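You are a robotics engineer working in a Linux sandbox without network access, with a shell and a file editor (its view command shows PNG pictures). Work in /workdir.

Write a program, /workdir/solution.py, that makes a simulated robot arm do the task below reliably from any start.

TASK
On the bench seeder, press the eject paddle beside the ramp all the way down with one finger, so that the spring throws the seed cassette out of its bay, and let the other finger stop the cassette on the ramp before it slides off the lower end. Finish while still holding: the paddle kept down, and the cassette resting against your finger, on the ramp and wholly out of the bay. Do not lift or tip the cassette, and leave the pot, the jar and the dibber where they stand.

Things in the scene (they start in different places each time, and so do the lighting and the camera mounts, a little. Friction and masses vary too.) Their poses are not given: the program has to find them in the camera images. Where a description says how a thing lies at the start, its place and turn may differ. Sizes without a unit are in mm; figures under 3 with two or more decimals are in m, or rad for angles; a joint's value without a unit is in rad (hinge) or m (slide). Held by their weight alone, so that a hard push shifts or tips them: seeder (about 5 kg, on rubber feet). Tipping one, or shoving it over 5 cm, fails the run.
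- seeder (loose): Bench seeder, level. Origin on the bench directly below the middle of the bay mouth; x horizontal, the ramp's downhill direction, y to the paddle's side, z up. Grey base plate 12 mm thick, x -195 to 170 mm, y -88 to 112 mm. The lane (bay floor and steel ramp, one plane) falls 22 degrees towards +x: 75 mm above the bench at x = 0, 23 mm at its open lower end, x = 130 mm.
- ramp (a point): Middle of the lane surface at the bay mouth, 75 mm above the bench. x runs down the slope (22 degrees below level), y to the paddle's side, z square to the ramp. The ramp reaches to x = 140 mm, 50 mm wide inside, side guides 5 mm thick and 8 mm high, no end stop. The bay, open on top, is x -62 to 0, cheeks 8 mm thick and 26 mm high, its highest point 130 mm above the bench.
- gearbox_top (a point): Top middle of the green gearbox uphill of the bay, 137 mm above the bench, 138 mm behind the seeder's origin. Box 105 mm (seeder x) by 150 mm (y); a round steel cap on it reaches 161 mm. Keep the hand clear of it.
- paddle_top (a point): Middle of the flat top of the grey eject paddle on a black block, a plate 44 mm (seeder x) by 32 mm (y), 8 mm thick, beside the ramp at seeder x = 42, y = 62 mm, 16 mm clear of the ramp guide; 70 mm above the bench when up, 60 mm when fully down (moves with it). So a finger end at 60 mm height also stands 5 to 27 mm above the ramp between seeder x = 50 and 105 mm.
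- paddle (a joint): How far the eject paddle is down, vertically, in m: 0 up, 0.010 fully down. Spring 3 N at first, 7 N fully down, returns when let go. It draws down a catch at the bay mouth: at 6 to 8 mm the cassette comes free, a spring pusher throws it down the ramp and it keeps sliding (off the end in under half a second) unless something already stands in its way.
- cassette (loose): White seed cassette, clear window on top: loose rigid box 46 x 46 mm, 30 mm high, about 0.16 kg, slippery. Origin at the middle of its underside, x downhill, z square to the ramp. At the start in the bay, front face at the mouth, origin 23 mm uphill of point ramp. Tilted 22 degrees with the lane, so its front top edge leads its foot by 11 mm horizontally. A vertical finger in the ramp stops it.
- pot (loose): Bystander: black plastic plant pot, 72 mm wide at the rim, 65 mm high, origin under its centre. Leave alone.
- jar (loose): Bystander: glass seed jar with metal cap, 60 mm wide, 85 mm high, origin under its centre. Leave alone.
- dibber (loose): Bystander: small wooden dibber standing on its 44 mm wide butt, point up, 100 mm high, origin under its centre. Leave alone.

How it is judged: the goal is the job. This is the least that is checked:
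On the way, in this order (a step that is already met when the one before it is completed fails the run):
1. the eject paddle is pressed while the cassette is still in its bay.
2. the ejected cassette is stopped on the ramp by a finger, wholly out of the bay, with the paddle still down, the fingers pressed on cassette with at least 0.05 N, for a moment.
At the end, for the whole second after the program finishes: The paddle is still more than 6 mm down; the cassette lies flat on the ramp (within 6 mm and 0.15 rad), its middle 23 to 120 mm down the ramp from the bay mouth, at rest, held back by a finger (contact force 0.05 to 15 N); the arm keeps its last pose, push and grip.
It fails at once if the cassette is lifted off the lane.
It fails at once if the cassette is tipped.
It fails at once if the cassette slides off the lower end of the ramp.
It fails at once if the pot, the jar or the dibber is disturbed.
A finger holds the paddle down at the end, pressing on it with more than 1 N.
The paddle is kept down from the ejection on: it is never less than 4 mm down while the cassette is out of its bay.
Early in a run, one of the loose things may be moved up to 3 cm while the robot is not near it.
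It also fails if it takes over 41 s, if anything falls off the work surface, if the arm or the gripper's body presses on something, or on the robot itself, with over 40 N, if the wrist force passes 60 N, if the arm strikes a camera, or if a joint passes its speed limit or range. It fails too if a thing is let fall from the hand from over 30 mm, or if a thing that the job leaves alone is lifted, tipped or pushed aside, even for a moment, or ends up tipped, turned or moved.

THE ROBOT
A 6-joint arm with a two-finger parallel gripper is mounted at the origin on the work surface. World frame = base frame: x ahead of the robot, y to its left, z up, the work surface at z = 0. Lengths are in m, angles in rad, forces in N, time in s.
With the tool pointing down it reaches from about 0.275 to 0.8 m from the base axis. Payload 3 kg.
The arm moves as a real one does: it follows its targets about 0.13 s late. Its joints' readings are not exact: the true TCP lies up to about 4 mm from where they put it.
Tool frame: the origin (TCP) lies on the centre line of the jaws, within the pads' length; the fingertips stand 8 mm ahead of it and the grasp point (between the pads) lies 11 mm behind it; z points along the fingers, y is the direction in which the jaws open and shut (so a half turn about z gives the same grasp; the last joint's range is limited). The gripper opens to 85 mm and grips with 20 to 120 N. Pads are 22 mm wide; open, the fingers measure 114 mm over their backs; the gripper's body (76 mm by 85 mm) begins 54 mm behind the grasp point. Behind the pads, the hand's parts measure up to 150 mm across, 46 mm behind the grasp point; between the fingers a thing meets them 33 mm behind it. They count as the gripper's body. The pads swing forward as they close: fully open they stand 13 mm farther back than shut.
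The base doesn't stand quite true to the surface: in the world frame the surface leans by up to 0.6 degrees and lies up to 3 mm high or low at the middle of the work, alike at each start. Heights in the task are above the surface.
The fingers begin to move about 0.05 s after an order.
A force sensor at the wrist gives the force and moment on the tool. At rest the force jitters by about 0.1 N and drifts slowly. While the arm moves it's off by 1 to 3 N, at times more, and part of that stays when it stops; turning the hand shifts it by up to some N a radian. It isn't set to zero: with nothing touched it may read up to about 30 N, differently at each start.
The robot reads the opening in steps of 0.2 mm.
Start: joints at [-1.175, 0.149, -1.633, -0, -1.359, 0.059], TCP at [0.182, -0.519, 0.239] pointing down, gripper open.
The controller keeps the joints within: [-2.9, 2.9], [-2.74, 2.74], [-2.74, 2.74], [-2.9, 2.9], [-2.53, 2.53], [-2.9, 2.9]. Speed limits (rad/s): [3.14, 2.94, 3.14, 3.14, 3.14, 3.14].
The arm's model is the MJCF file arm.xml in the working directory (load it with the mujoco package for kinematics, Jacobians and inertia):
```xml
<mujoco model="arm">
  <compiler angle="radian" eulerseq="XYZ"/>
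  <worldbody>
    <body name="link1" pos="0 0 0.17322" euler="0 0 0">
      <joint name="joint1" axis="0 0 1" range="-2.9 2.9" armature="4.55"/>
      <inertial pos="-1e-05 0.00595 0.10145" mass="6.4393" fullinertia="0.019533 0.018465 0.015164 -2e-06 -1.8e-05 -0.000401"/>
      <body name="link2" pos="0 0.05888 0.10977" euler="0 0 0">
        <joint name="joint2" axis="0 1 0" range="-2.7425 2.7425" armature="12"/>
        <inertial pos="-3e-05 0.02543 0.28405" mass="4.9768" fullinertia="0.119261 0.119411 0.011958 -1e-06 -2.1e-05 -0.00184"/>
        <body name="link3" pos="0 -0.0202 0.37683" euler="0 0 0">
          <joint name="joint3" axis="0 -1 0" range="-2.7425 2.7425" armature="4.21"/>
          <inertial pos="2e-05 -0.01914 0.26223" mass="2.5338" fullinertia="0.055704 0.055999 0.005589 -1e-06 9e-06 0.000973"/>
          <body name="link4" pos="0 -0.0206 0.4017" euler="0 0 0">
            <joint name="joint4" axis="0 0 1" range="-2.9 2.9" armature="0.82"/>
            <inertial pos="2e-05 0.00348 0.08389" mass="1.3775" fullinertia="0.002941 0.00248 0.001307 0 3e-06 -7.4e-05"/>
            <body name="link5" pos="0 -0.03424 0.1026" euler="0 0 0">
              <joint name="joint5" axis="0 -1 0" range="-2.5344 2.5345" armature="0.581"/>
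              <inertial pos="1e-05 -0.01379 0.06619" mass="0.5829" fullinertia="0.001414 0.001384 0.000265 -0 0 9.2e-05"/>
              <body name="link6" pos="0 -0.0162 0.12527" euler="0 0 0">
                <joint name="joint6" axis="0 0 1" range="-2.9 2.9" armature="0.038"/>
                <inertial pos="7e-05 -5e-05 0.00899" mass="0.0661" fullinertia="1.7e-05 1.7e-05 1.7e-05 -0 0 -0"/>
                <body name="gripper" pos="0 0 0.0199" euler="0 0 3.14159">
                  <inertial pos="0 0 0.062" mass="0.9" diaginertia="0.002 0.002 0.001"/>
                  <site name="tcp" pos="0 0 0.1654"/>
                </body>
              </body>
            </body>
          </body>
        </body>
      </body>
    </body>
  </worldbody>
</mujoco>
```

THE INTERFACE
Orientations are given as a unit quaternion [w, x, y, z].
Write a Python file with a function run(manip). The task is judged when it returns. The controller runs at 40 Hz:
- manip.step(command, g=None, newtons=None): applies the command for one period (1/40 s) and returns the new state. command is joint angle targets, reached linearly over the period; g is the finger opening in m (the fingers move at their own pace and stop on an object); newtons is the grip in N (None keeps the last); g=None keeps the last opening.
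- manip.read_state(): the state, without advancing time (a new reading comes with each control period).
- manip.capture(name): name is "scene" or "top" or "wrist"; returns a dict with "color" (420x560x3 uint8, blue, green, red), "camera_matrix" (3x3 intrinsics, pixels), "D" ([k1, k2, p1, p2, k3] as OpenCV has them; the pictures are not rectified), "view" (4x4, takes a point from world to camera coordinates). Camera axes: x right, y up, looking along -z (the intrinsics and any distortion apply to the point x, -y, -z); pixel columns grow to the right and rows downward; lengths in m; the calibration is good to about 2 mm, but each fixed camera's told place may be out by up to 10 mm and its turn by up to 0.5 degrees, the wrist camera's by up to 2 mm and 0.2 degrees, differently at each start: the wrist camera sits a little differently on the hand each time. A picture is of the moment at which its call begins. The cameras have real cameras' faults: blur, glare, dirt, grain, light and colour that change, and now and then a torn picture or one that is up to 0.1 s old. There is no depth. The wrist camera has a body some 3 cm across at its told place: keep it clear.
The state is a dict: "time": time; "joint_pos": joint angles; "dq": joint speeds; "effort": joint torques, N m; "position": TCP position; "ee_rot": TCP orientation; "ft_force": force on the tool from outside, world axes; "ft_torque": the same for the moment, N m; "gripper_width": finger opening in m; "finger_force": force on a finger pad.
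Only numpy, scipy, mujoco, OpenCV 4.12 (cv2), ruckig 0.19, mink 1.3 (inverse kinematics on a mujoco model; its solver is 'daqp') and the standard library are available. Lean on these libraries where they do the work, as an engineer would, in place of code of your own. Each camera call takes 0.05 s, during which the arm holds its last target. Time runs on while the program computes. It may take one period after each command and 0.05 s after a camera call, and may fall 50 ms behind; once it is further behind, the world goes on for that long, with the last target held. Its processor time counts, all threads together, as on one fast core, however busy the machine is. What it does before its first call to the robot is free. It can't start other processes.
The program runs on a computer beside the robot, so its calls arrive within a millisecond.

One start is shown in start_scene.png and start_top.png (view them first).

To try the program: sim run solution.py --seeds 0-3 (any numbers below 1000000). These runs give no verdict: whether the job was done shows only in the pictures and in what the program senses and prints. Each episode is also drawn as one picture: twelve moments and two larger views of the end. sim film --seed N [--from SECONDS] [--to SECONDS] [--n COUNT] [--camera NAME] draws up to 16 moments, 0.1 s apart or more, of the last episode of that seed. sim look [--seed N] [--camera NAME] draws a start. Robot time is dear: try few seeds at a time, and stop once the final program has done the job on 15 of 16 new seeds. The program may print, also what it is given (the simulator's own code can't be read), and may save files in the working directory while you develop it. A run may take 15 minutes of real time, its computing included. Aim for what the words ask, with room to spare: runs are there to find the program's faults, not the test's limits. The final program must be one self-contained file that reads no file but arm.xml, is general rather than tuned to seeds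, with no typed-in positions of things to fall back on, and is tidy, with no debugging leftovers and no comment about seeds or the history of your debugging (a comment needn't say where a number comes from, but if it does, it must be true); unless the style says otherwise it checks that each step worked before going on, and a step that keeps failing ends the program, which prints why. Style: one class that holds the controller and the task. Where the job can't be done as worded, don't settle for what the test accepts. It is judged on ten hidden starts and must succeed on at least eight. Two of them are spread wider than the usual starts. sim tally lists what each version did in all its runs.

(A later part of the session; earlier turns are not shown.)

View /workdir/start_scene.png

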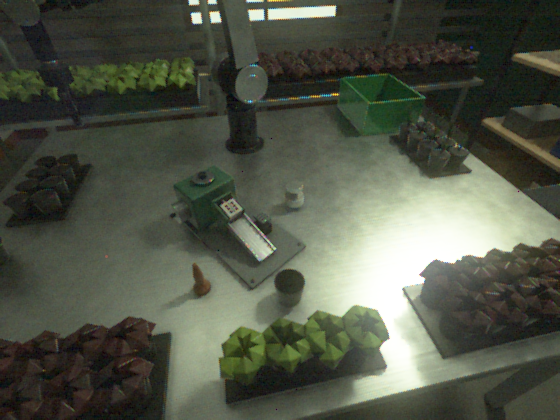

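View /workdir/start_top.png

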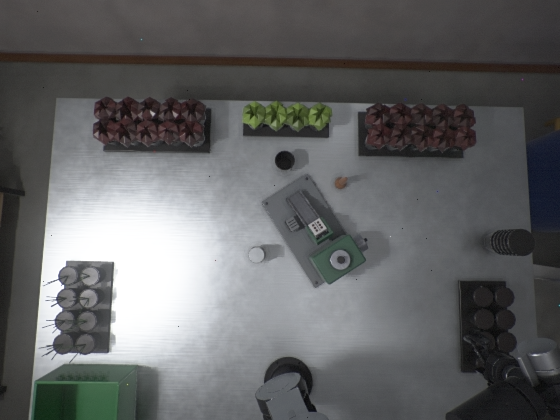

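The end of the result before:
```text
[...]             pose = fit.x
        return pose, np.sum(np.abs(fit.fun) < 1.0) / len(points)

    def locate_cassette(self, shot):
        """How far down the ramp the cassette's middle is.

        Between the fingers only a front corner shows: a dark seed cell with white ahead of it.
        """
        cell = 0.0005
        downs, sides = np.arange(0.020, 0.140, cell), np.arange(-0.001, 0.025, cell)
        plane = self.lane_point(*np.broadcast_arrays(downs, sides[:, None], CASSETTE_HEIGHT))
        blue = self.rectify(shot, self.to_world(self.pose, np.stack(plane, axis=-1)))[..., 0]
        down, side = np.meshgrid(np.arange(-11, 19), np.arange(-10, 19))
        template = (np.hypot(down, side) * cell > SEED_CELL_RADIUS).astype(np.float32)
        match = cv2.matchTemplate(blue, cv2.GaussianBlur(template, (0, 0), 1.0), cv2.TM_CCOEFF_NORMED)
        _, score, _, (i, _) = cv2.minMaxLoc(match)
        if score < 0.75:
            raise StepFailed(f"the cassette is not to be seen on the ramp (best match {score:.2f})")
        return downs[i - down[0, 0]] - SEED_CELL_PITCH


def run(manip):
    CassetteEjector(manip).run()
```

```bash
cd /workdir; sim run solution.py --seeds 1000-1007
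```

```text
seed 1000: ran (16.27 s, 1.05 s of it while the program computed)
  peaks (forces smoothed over 0.04 s; joint_speed as a share of its limit): {'wrist_N': 14.05, 'joint_speed': 0.38}
  printed:
    Done: paddle held down with 13.5 N, cassette at rest against the other finger, 41.5 mm down the ramp.
seed 1001: ran (15.67 s, 1.1 s of it while the program computed)
  peaks (forces smoothed over 0.04 s; joint_speed as a share of its limit): {'wrist_N': 13.46, 'joint_speed': 0.37}
  printed:
    Done: paddle held down with 13.1 N, cassette at rest against the other finger, 41.0 mm down the ramp.
seed 1002: ran (16.63 s, 1.13 s of it while the program computed)
  peaks (forces smoothed over 0.04 s; joint_speed as a share of its limit): {'wrist_N': 12.96, 'joint_speed': 0.38}
  printed:
    Done: paddle held down with 12.9 N, cassette at rest against the other finger, 41.0 mm down the ramp.
seed 1003: ran (15.9 s, 1.1 s of it while the program computed)
  peaks (forces smoothed over 0.04 s; joint_speed as a share of its limit): {'wrist_N': 12.86, 'joint_speed': 0.38}
  printed:
    Done: paddle held down with 13.0 N, cassette at rest against the other finger, 40.5 mm down the ramp.
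seed 1004: ran (16.17 s, 1.19 s of it while the program computed)
  peaks (forces smoothed over 0.04 s; joint_speed as a share of its limit): {'wrist_N': 12.94, 'joint_speed': 0.38}
  printed:
    Done: paddle held down with 13.0 N, cassette at rest against the other finger, 40.5 mm down the ramp.
seed 1005: ran (16.37 s, 1.12 s of it while the program computed)
  peaks (forces smoothed over 0.04 s; joint_speed as a share of its limit): {'wrist_N': 13.07, 'joint_speed': 0.38}
  printed:
    Done: paddle held down with 13.0 N, cassette at rest against the other finger, 42.5 mm down the ramp.
seed 1006: ran (16.06 s, 1.08 s of it while the program computed)
  peaks (forces smoothed over 0.04 s; joint_speed as a share of its limit): {'wrist_N': 12.88, 'joint_speed': 0.38}
  printed:
    Done: paddle held down with 12.9 N, cassette at rest against the other finger, 42.0 mm down the ramp.
seed 1007: ran (16.42 s, 1.14 s of it while the program computed)
  peaks (forces smoothed over 0.04 s; joint_speed as a share of its limit): {'wrist_N': 13.27, 'joint_speed': 0.38}
  printed:
    Done: paddle held down with 13.0 N, cassette at rest against the other finger, 42.0 mm down the ramp.
seed 1000 drawn, picture: /workdir/pics/film_21_1000.png
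seed 1001 drawn, picture: /workdir/pics/film_21_1001.png
seed 1002 drawn, picture: /workdir/pics/film_21_1002.png
seed 1003 drawn, picture: /workdir/pics/film_21_1003.png
seed 1004 drawn, picture: /workdir/pics/film_21_1004.png
seed 1005 drawn, picture: /workdir/pics/film_21_1005.png
seed 1006 drawn, picture: /workdir/pics/film_21_1006.png
seed 1007 drawn, picture: /workdir/pics/film_21_1007.png
8 run
```

```bash
cd /workdir; sim run solution.py --seeds 1008-1015 | grep -v drawn; python -c "
import cv2,glob,numpy as np
fs=sorted(glob.glob('pics/film_*_10[01]?.png'),key=lambda f:f[-8:]); print(len(fs))
I=[cv2.imread(f) for f in fs]
w=[cv2.resize(i[675:,:600],(480,360),interpolation=cv2.INTER_AREA) for i in I]
cv2.imwrite('/tmp/m.png',np.vstack([np.hstack(w[r*4:r*4+4]) for r in range(4)]))
w=[np.hstack([i[40:200,60:240],i[490:650,960:1140]]) for i in I]
cv2.imwrite('/tmp/n.png',cv2.resize(np.vstack([np.hstack(w[r*3:r*3+3]+[w[0]*0]*(3-len(w[r*3:r*3+3]))) for r in range(6)]),None,fx=1.8,fy=1.8,interpolation=cv2.INTER_CUBIC))
"; sim tally
```

View /tmp/m.png

View /tmp/n.png

```text
seed 1008: ran (16.32 s, 1.12 s of it while the program computed)
  peaks (forces smoothed over 0.04 s; joint_speed as a share of its limit): {'wrist_N': 13.26, 'joint_speed': 0.38}
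  printed:
    Done: paddle held down with 12.9 N, cassette at rest against the other finger, 41.0 mm down the ramp.
seed 1009: ran (16.12 s, 1.12 s of it while the program computed)
  peaks (forces smoothed over 0.04 s; joint_speed as a share of its limit): {'wrist_N': 13.93, 'joint_speed': 0.38}
  printed:
    Done: paddle held down with 13.5 N, cassette at rest against the other finger, 40.0 mm down the ramp.
seed 1010: ran (15.95 s, 1.1 s of it while the program computed)
  peaks (forces smoothed over 0.04 s; joint_speed as a share of its limit): {'wrist_N': 13.15, 'joint_speed': 0.38}
  printed:
    Done: paddle held down with 13.0 N, cassette at rest against the other finger, 42.0 mm down the ramp.
seed 1011: ran (16.12 s, 1.04 s of it while the program computed)
  peaks (forces smoothed over 0.04 s; joint_speed as a share of its limit): {'wrist_N': 13.33, 'joint_speed': 0.38}
  printed:
    Done: paddle held down with 13.0 N, cassette at rest against the other finger, 41.0 mm down the ramp.
seed 1012: ran (15.97 s, 1.07 s of it while the program computed)
  peaks (forces smoothed over 0.04 s; joint_speed as a share of its limit): {'wrist_N': 13.53, 'joint_speed': 0.38}
  printed:
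    Done: paddle held down with 12.9 N, cassette at rest against the other finger, 39.0 mm down the ramp.
seed 1013: ran (16.15 s, 1.07 s of it while the program computed)
  peaks (forces smoothed over 0.04 s; joint_speed as a share of its limit): {'wrist_N': 12.72, 'joint_speed': 0.38}
  printed:
    Done: paddle held down with 12.9 N, cassette at rest against the other finger, 40.5 mm down the ramp.
seed 1014: ran (16.07 s, 1.19 s of it while the program computed)
  peaks (forces smoothed over 0.04 s; joint_speed as a share of its limit): {'wrist_N': 13.19, 'joint_speed': 0.38}
  printed:
    Done: paddle held down with 13.2 N, cassette at rest against the other finger, 40.5 mm down the ramp.
seed 1015: ran (16.67 s, 1.18 s of it while the program computed)
  peaks (forces smoothed over 0.04 s; joint_speed as a share of its limit): {'wrist_N': 13.25, 'joint_speed': 0.38}
  printed:
    Done: paddle held down with 12.9 N, cassette at rest against the other finger, 42.5 mm down the ramp.
8 run
16
version 1, probe0.py: 1 runs, on seeds 1; peak wrist force 0 N, highest fall 0 mm, largest shift of a thing to be left alone 0 mm
version 2, probe1.py: 3 runs, on seeds 11,14,19; peak wrist force 2 N, highest fall 0 mm, largest shift of a thing to be left alone 0 mm
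version 3, dev.py: 1 runs, on seeds 14; peak wrist force 13 N, highest fall 2 mm, largest shift of a thing to be left alone 0 mm
version 4, dev.py: 4 runs, on seeds 11,19,23,32; peak wrist force 14 N, highest fall 3 mm, largest shift of a thing to be left alone 0 mm
version 5, dev.py: 4 runs, on seeds 26,32,40-41; peak wrist force 14 N, highest fall 3 mm, largest shift of a thing to be left alone 0 mm
version 6, solution.py as it stands: 16 runs, on seeds 1000-1015; peak wrist force 14 N, highest fall 3 mm, largest shift of a thing to be left alone 0 mm
```

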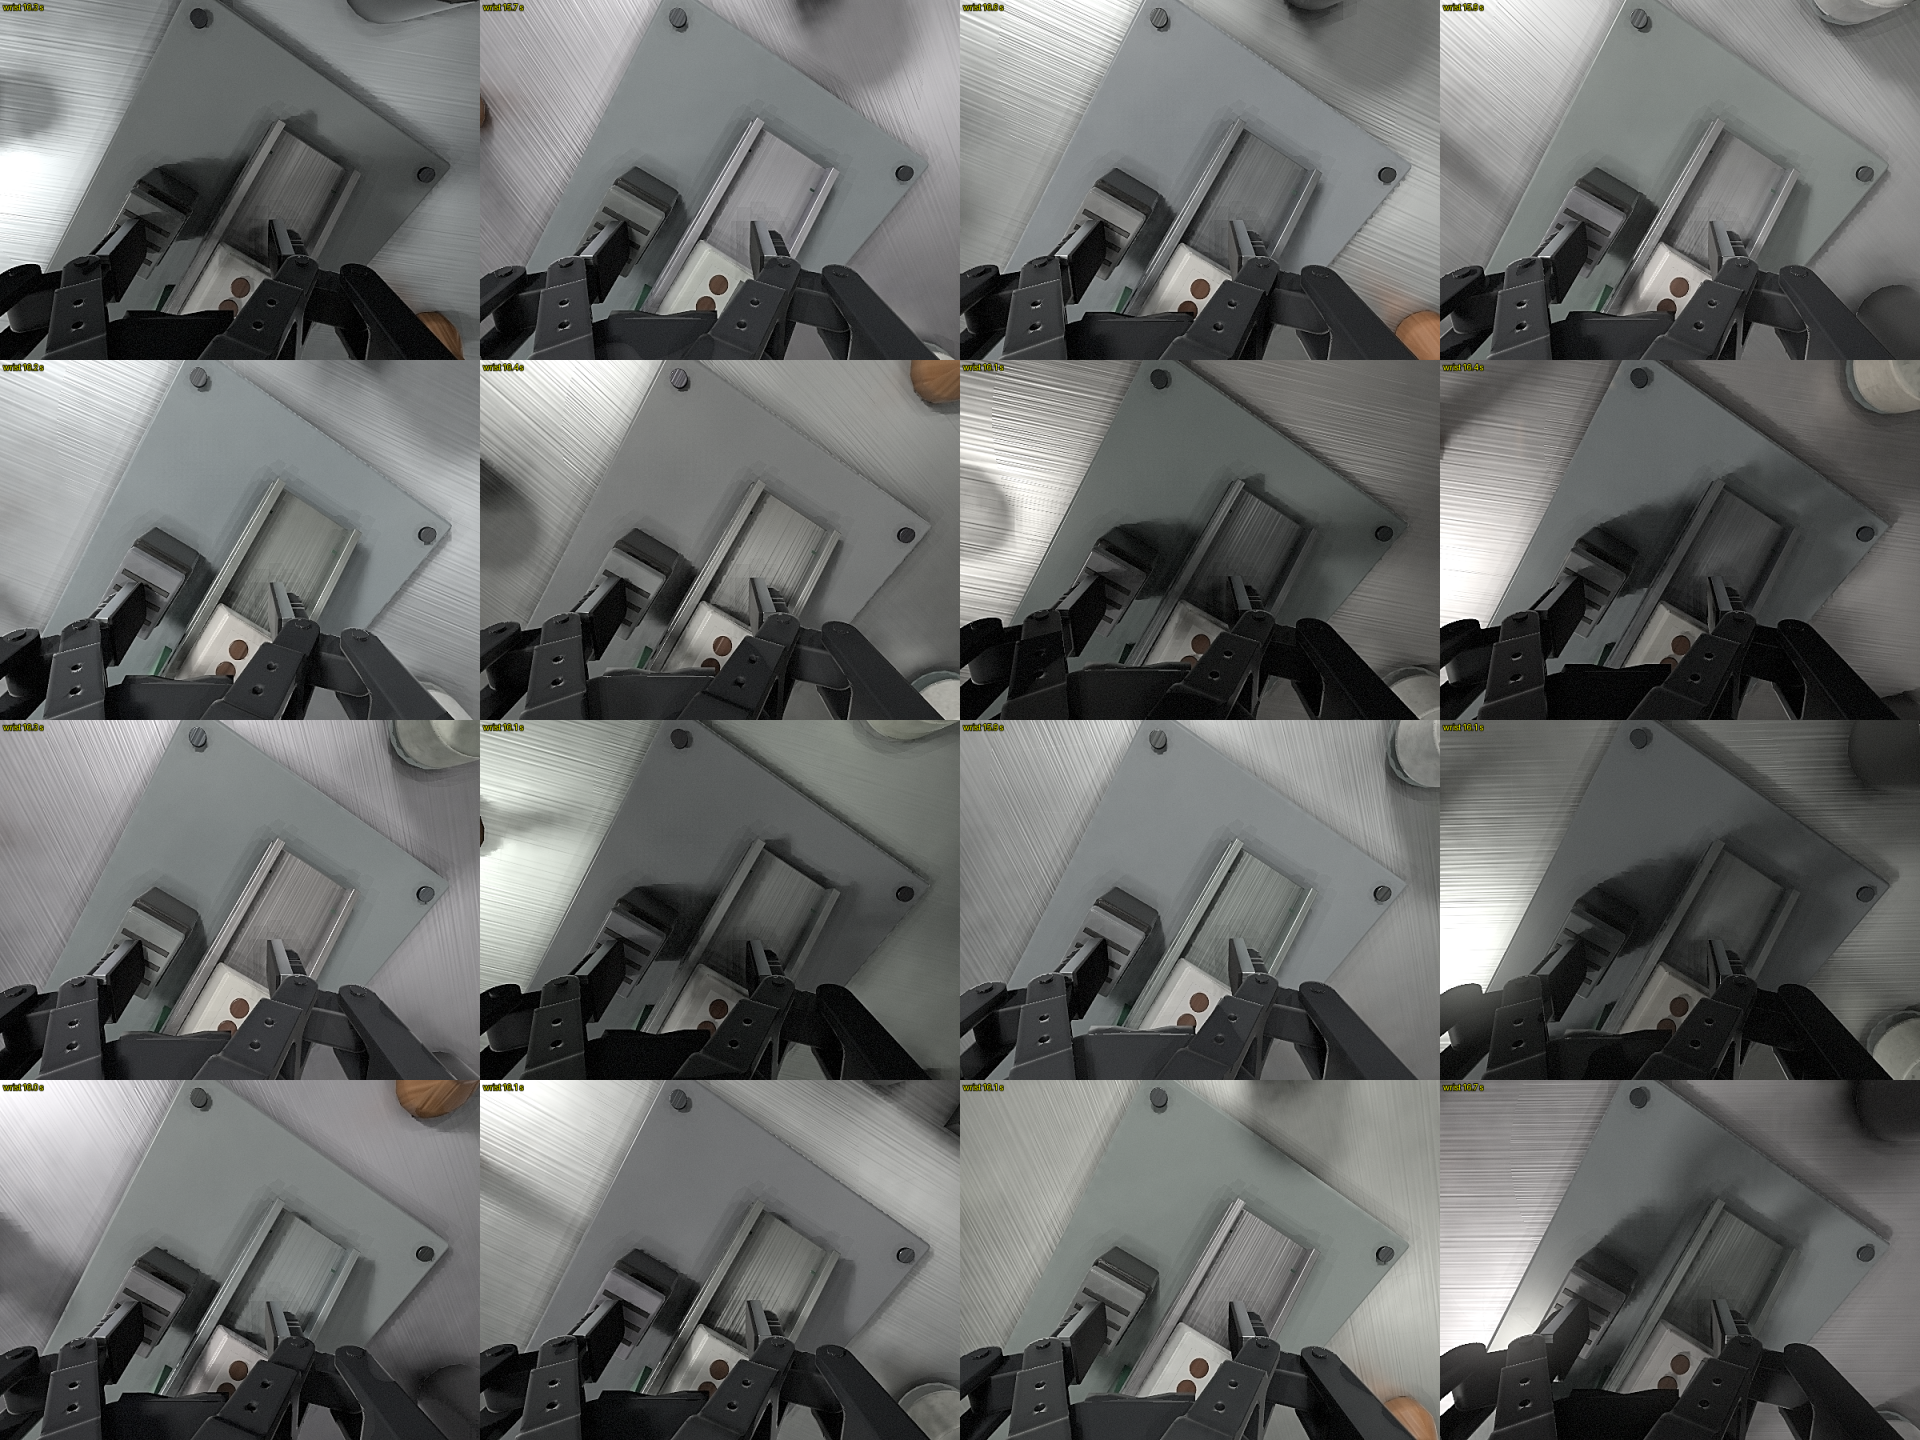

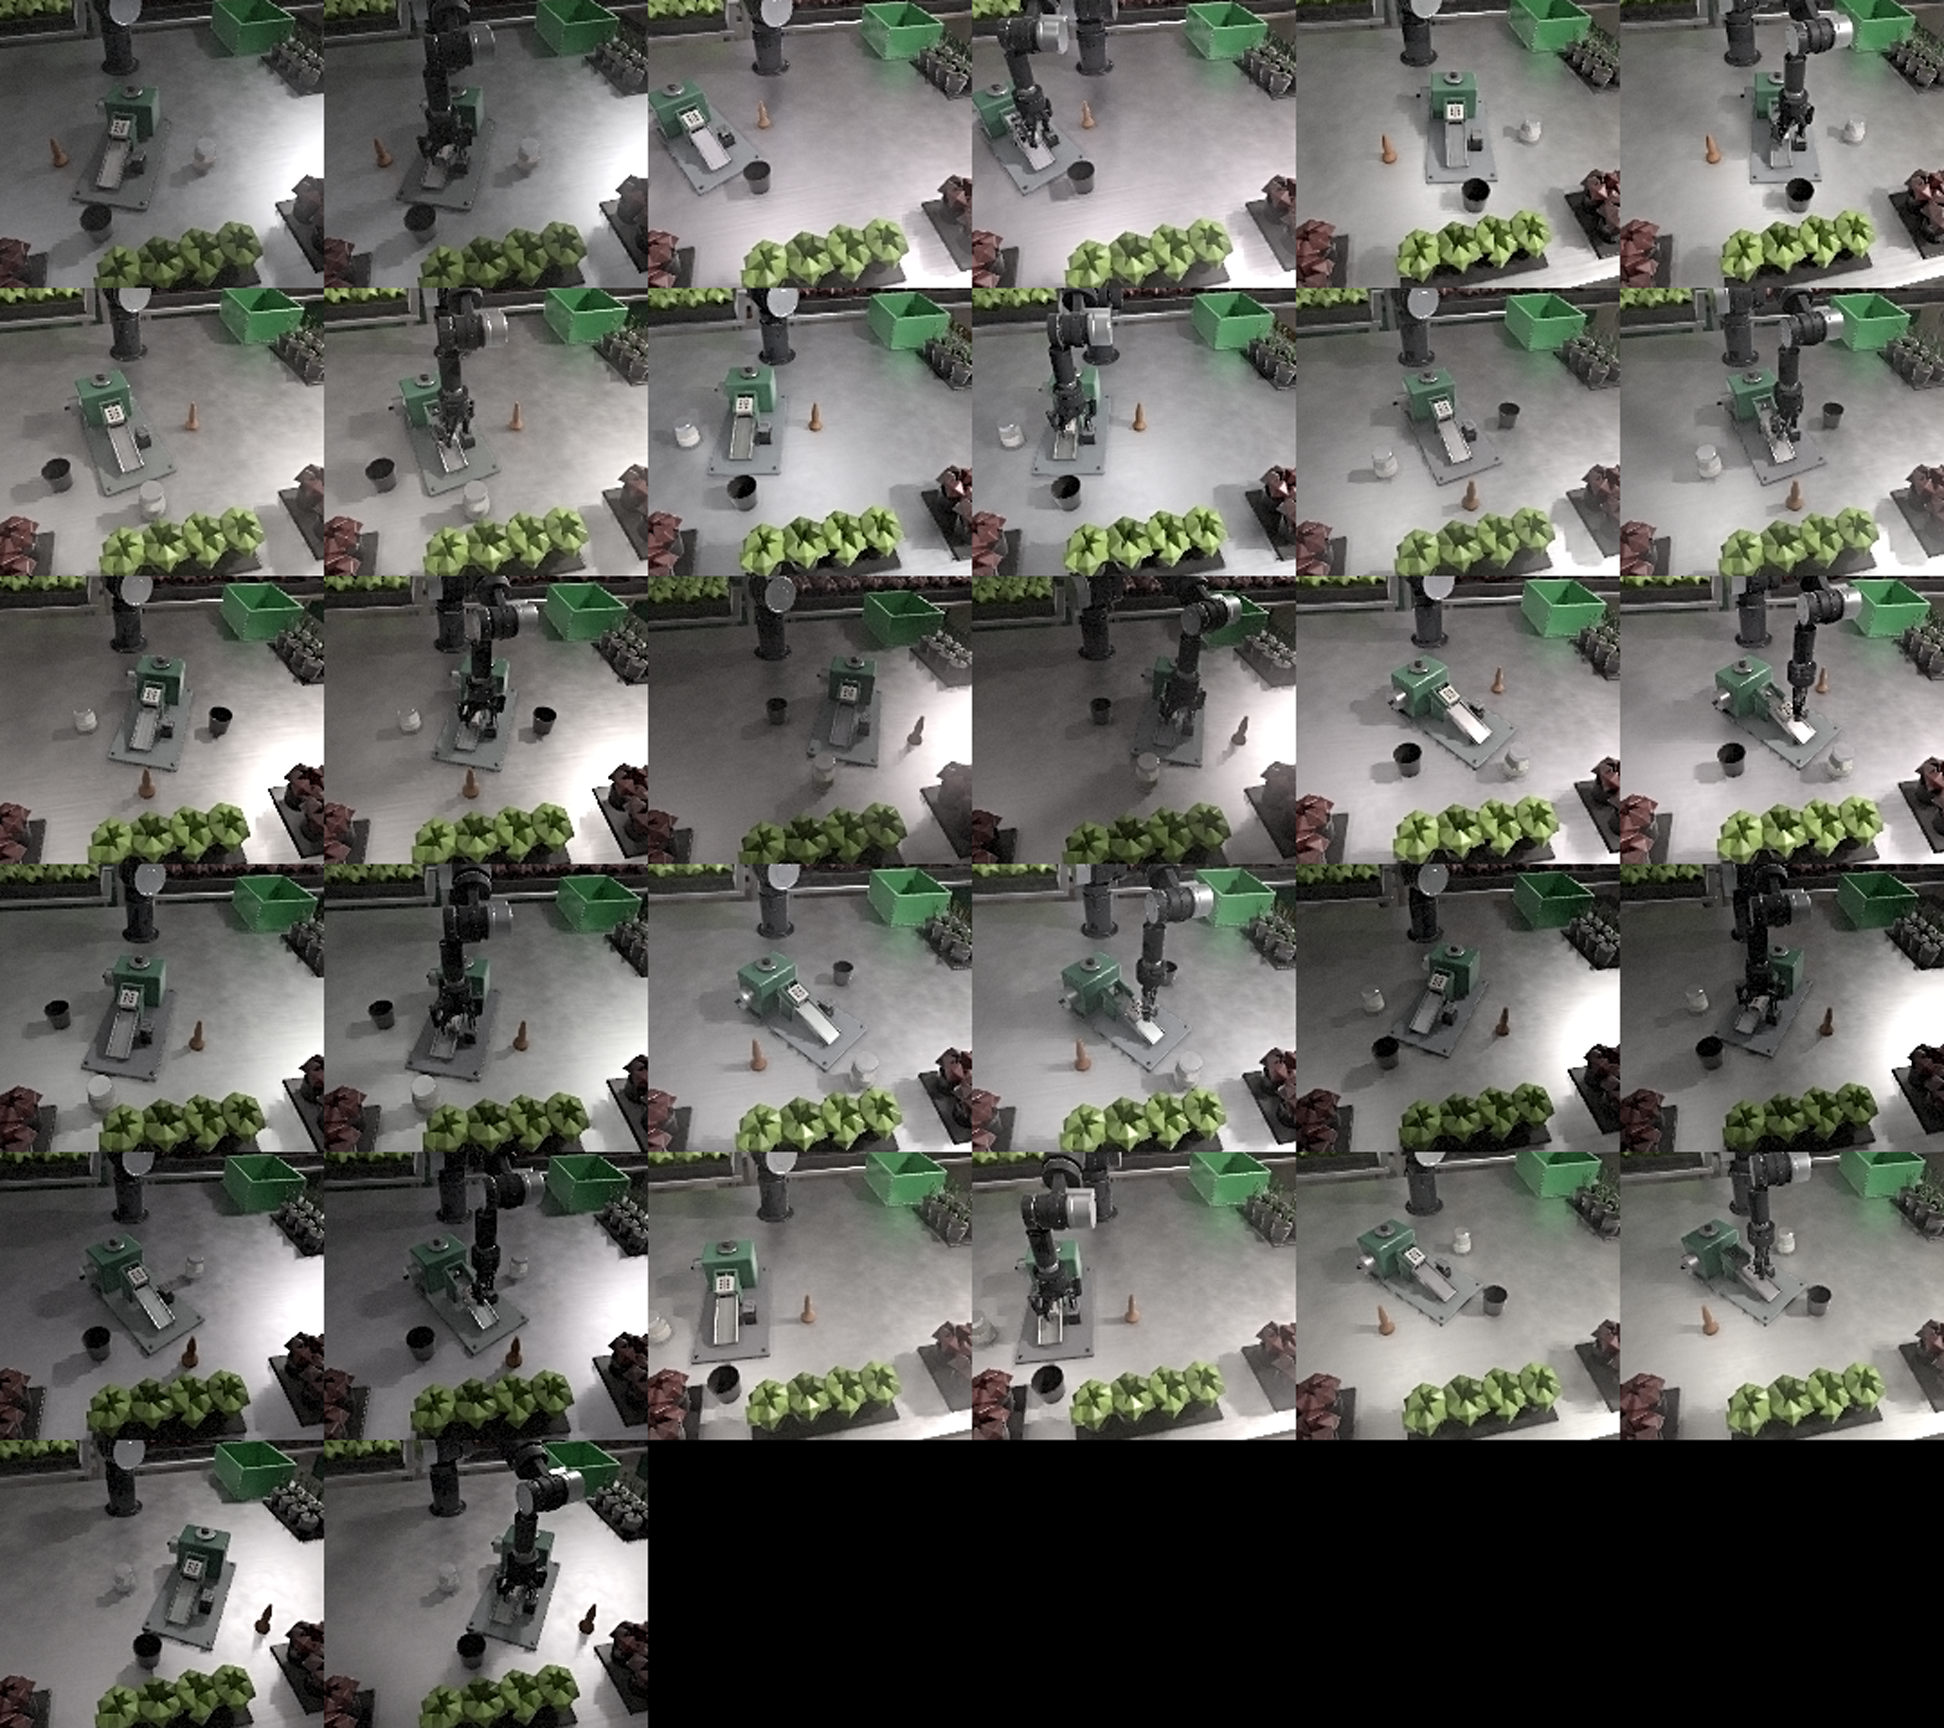

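```bash
cd /workdir; rm -rf base.py fit.py probe0.py probe1.py dev.py wrap.txt plot.py t[1-8].py data looks __pycache__; ls; sim tally | tail -1
```

```text
arm.xml
pics
solution.py
start_scene.png
start_top.png
version 6, solution.py as it stands: 16 runs, on seeds 1000-1015; peak wrist force 14 N, highest fall 3 mm, largest shift of a thing to be left alone 0 mm
```

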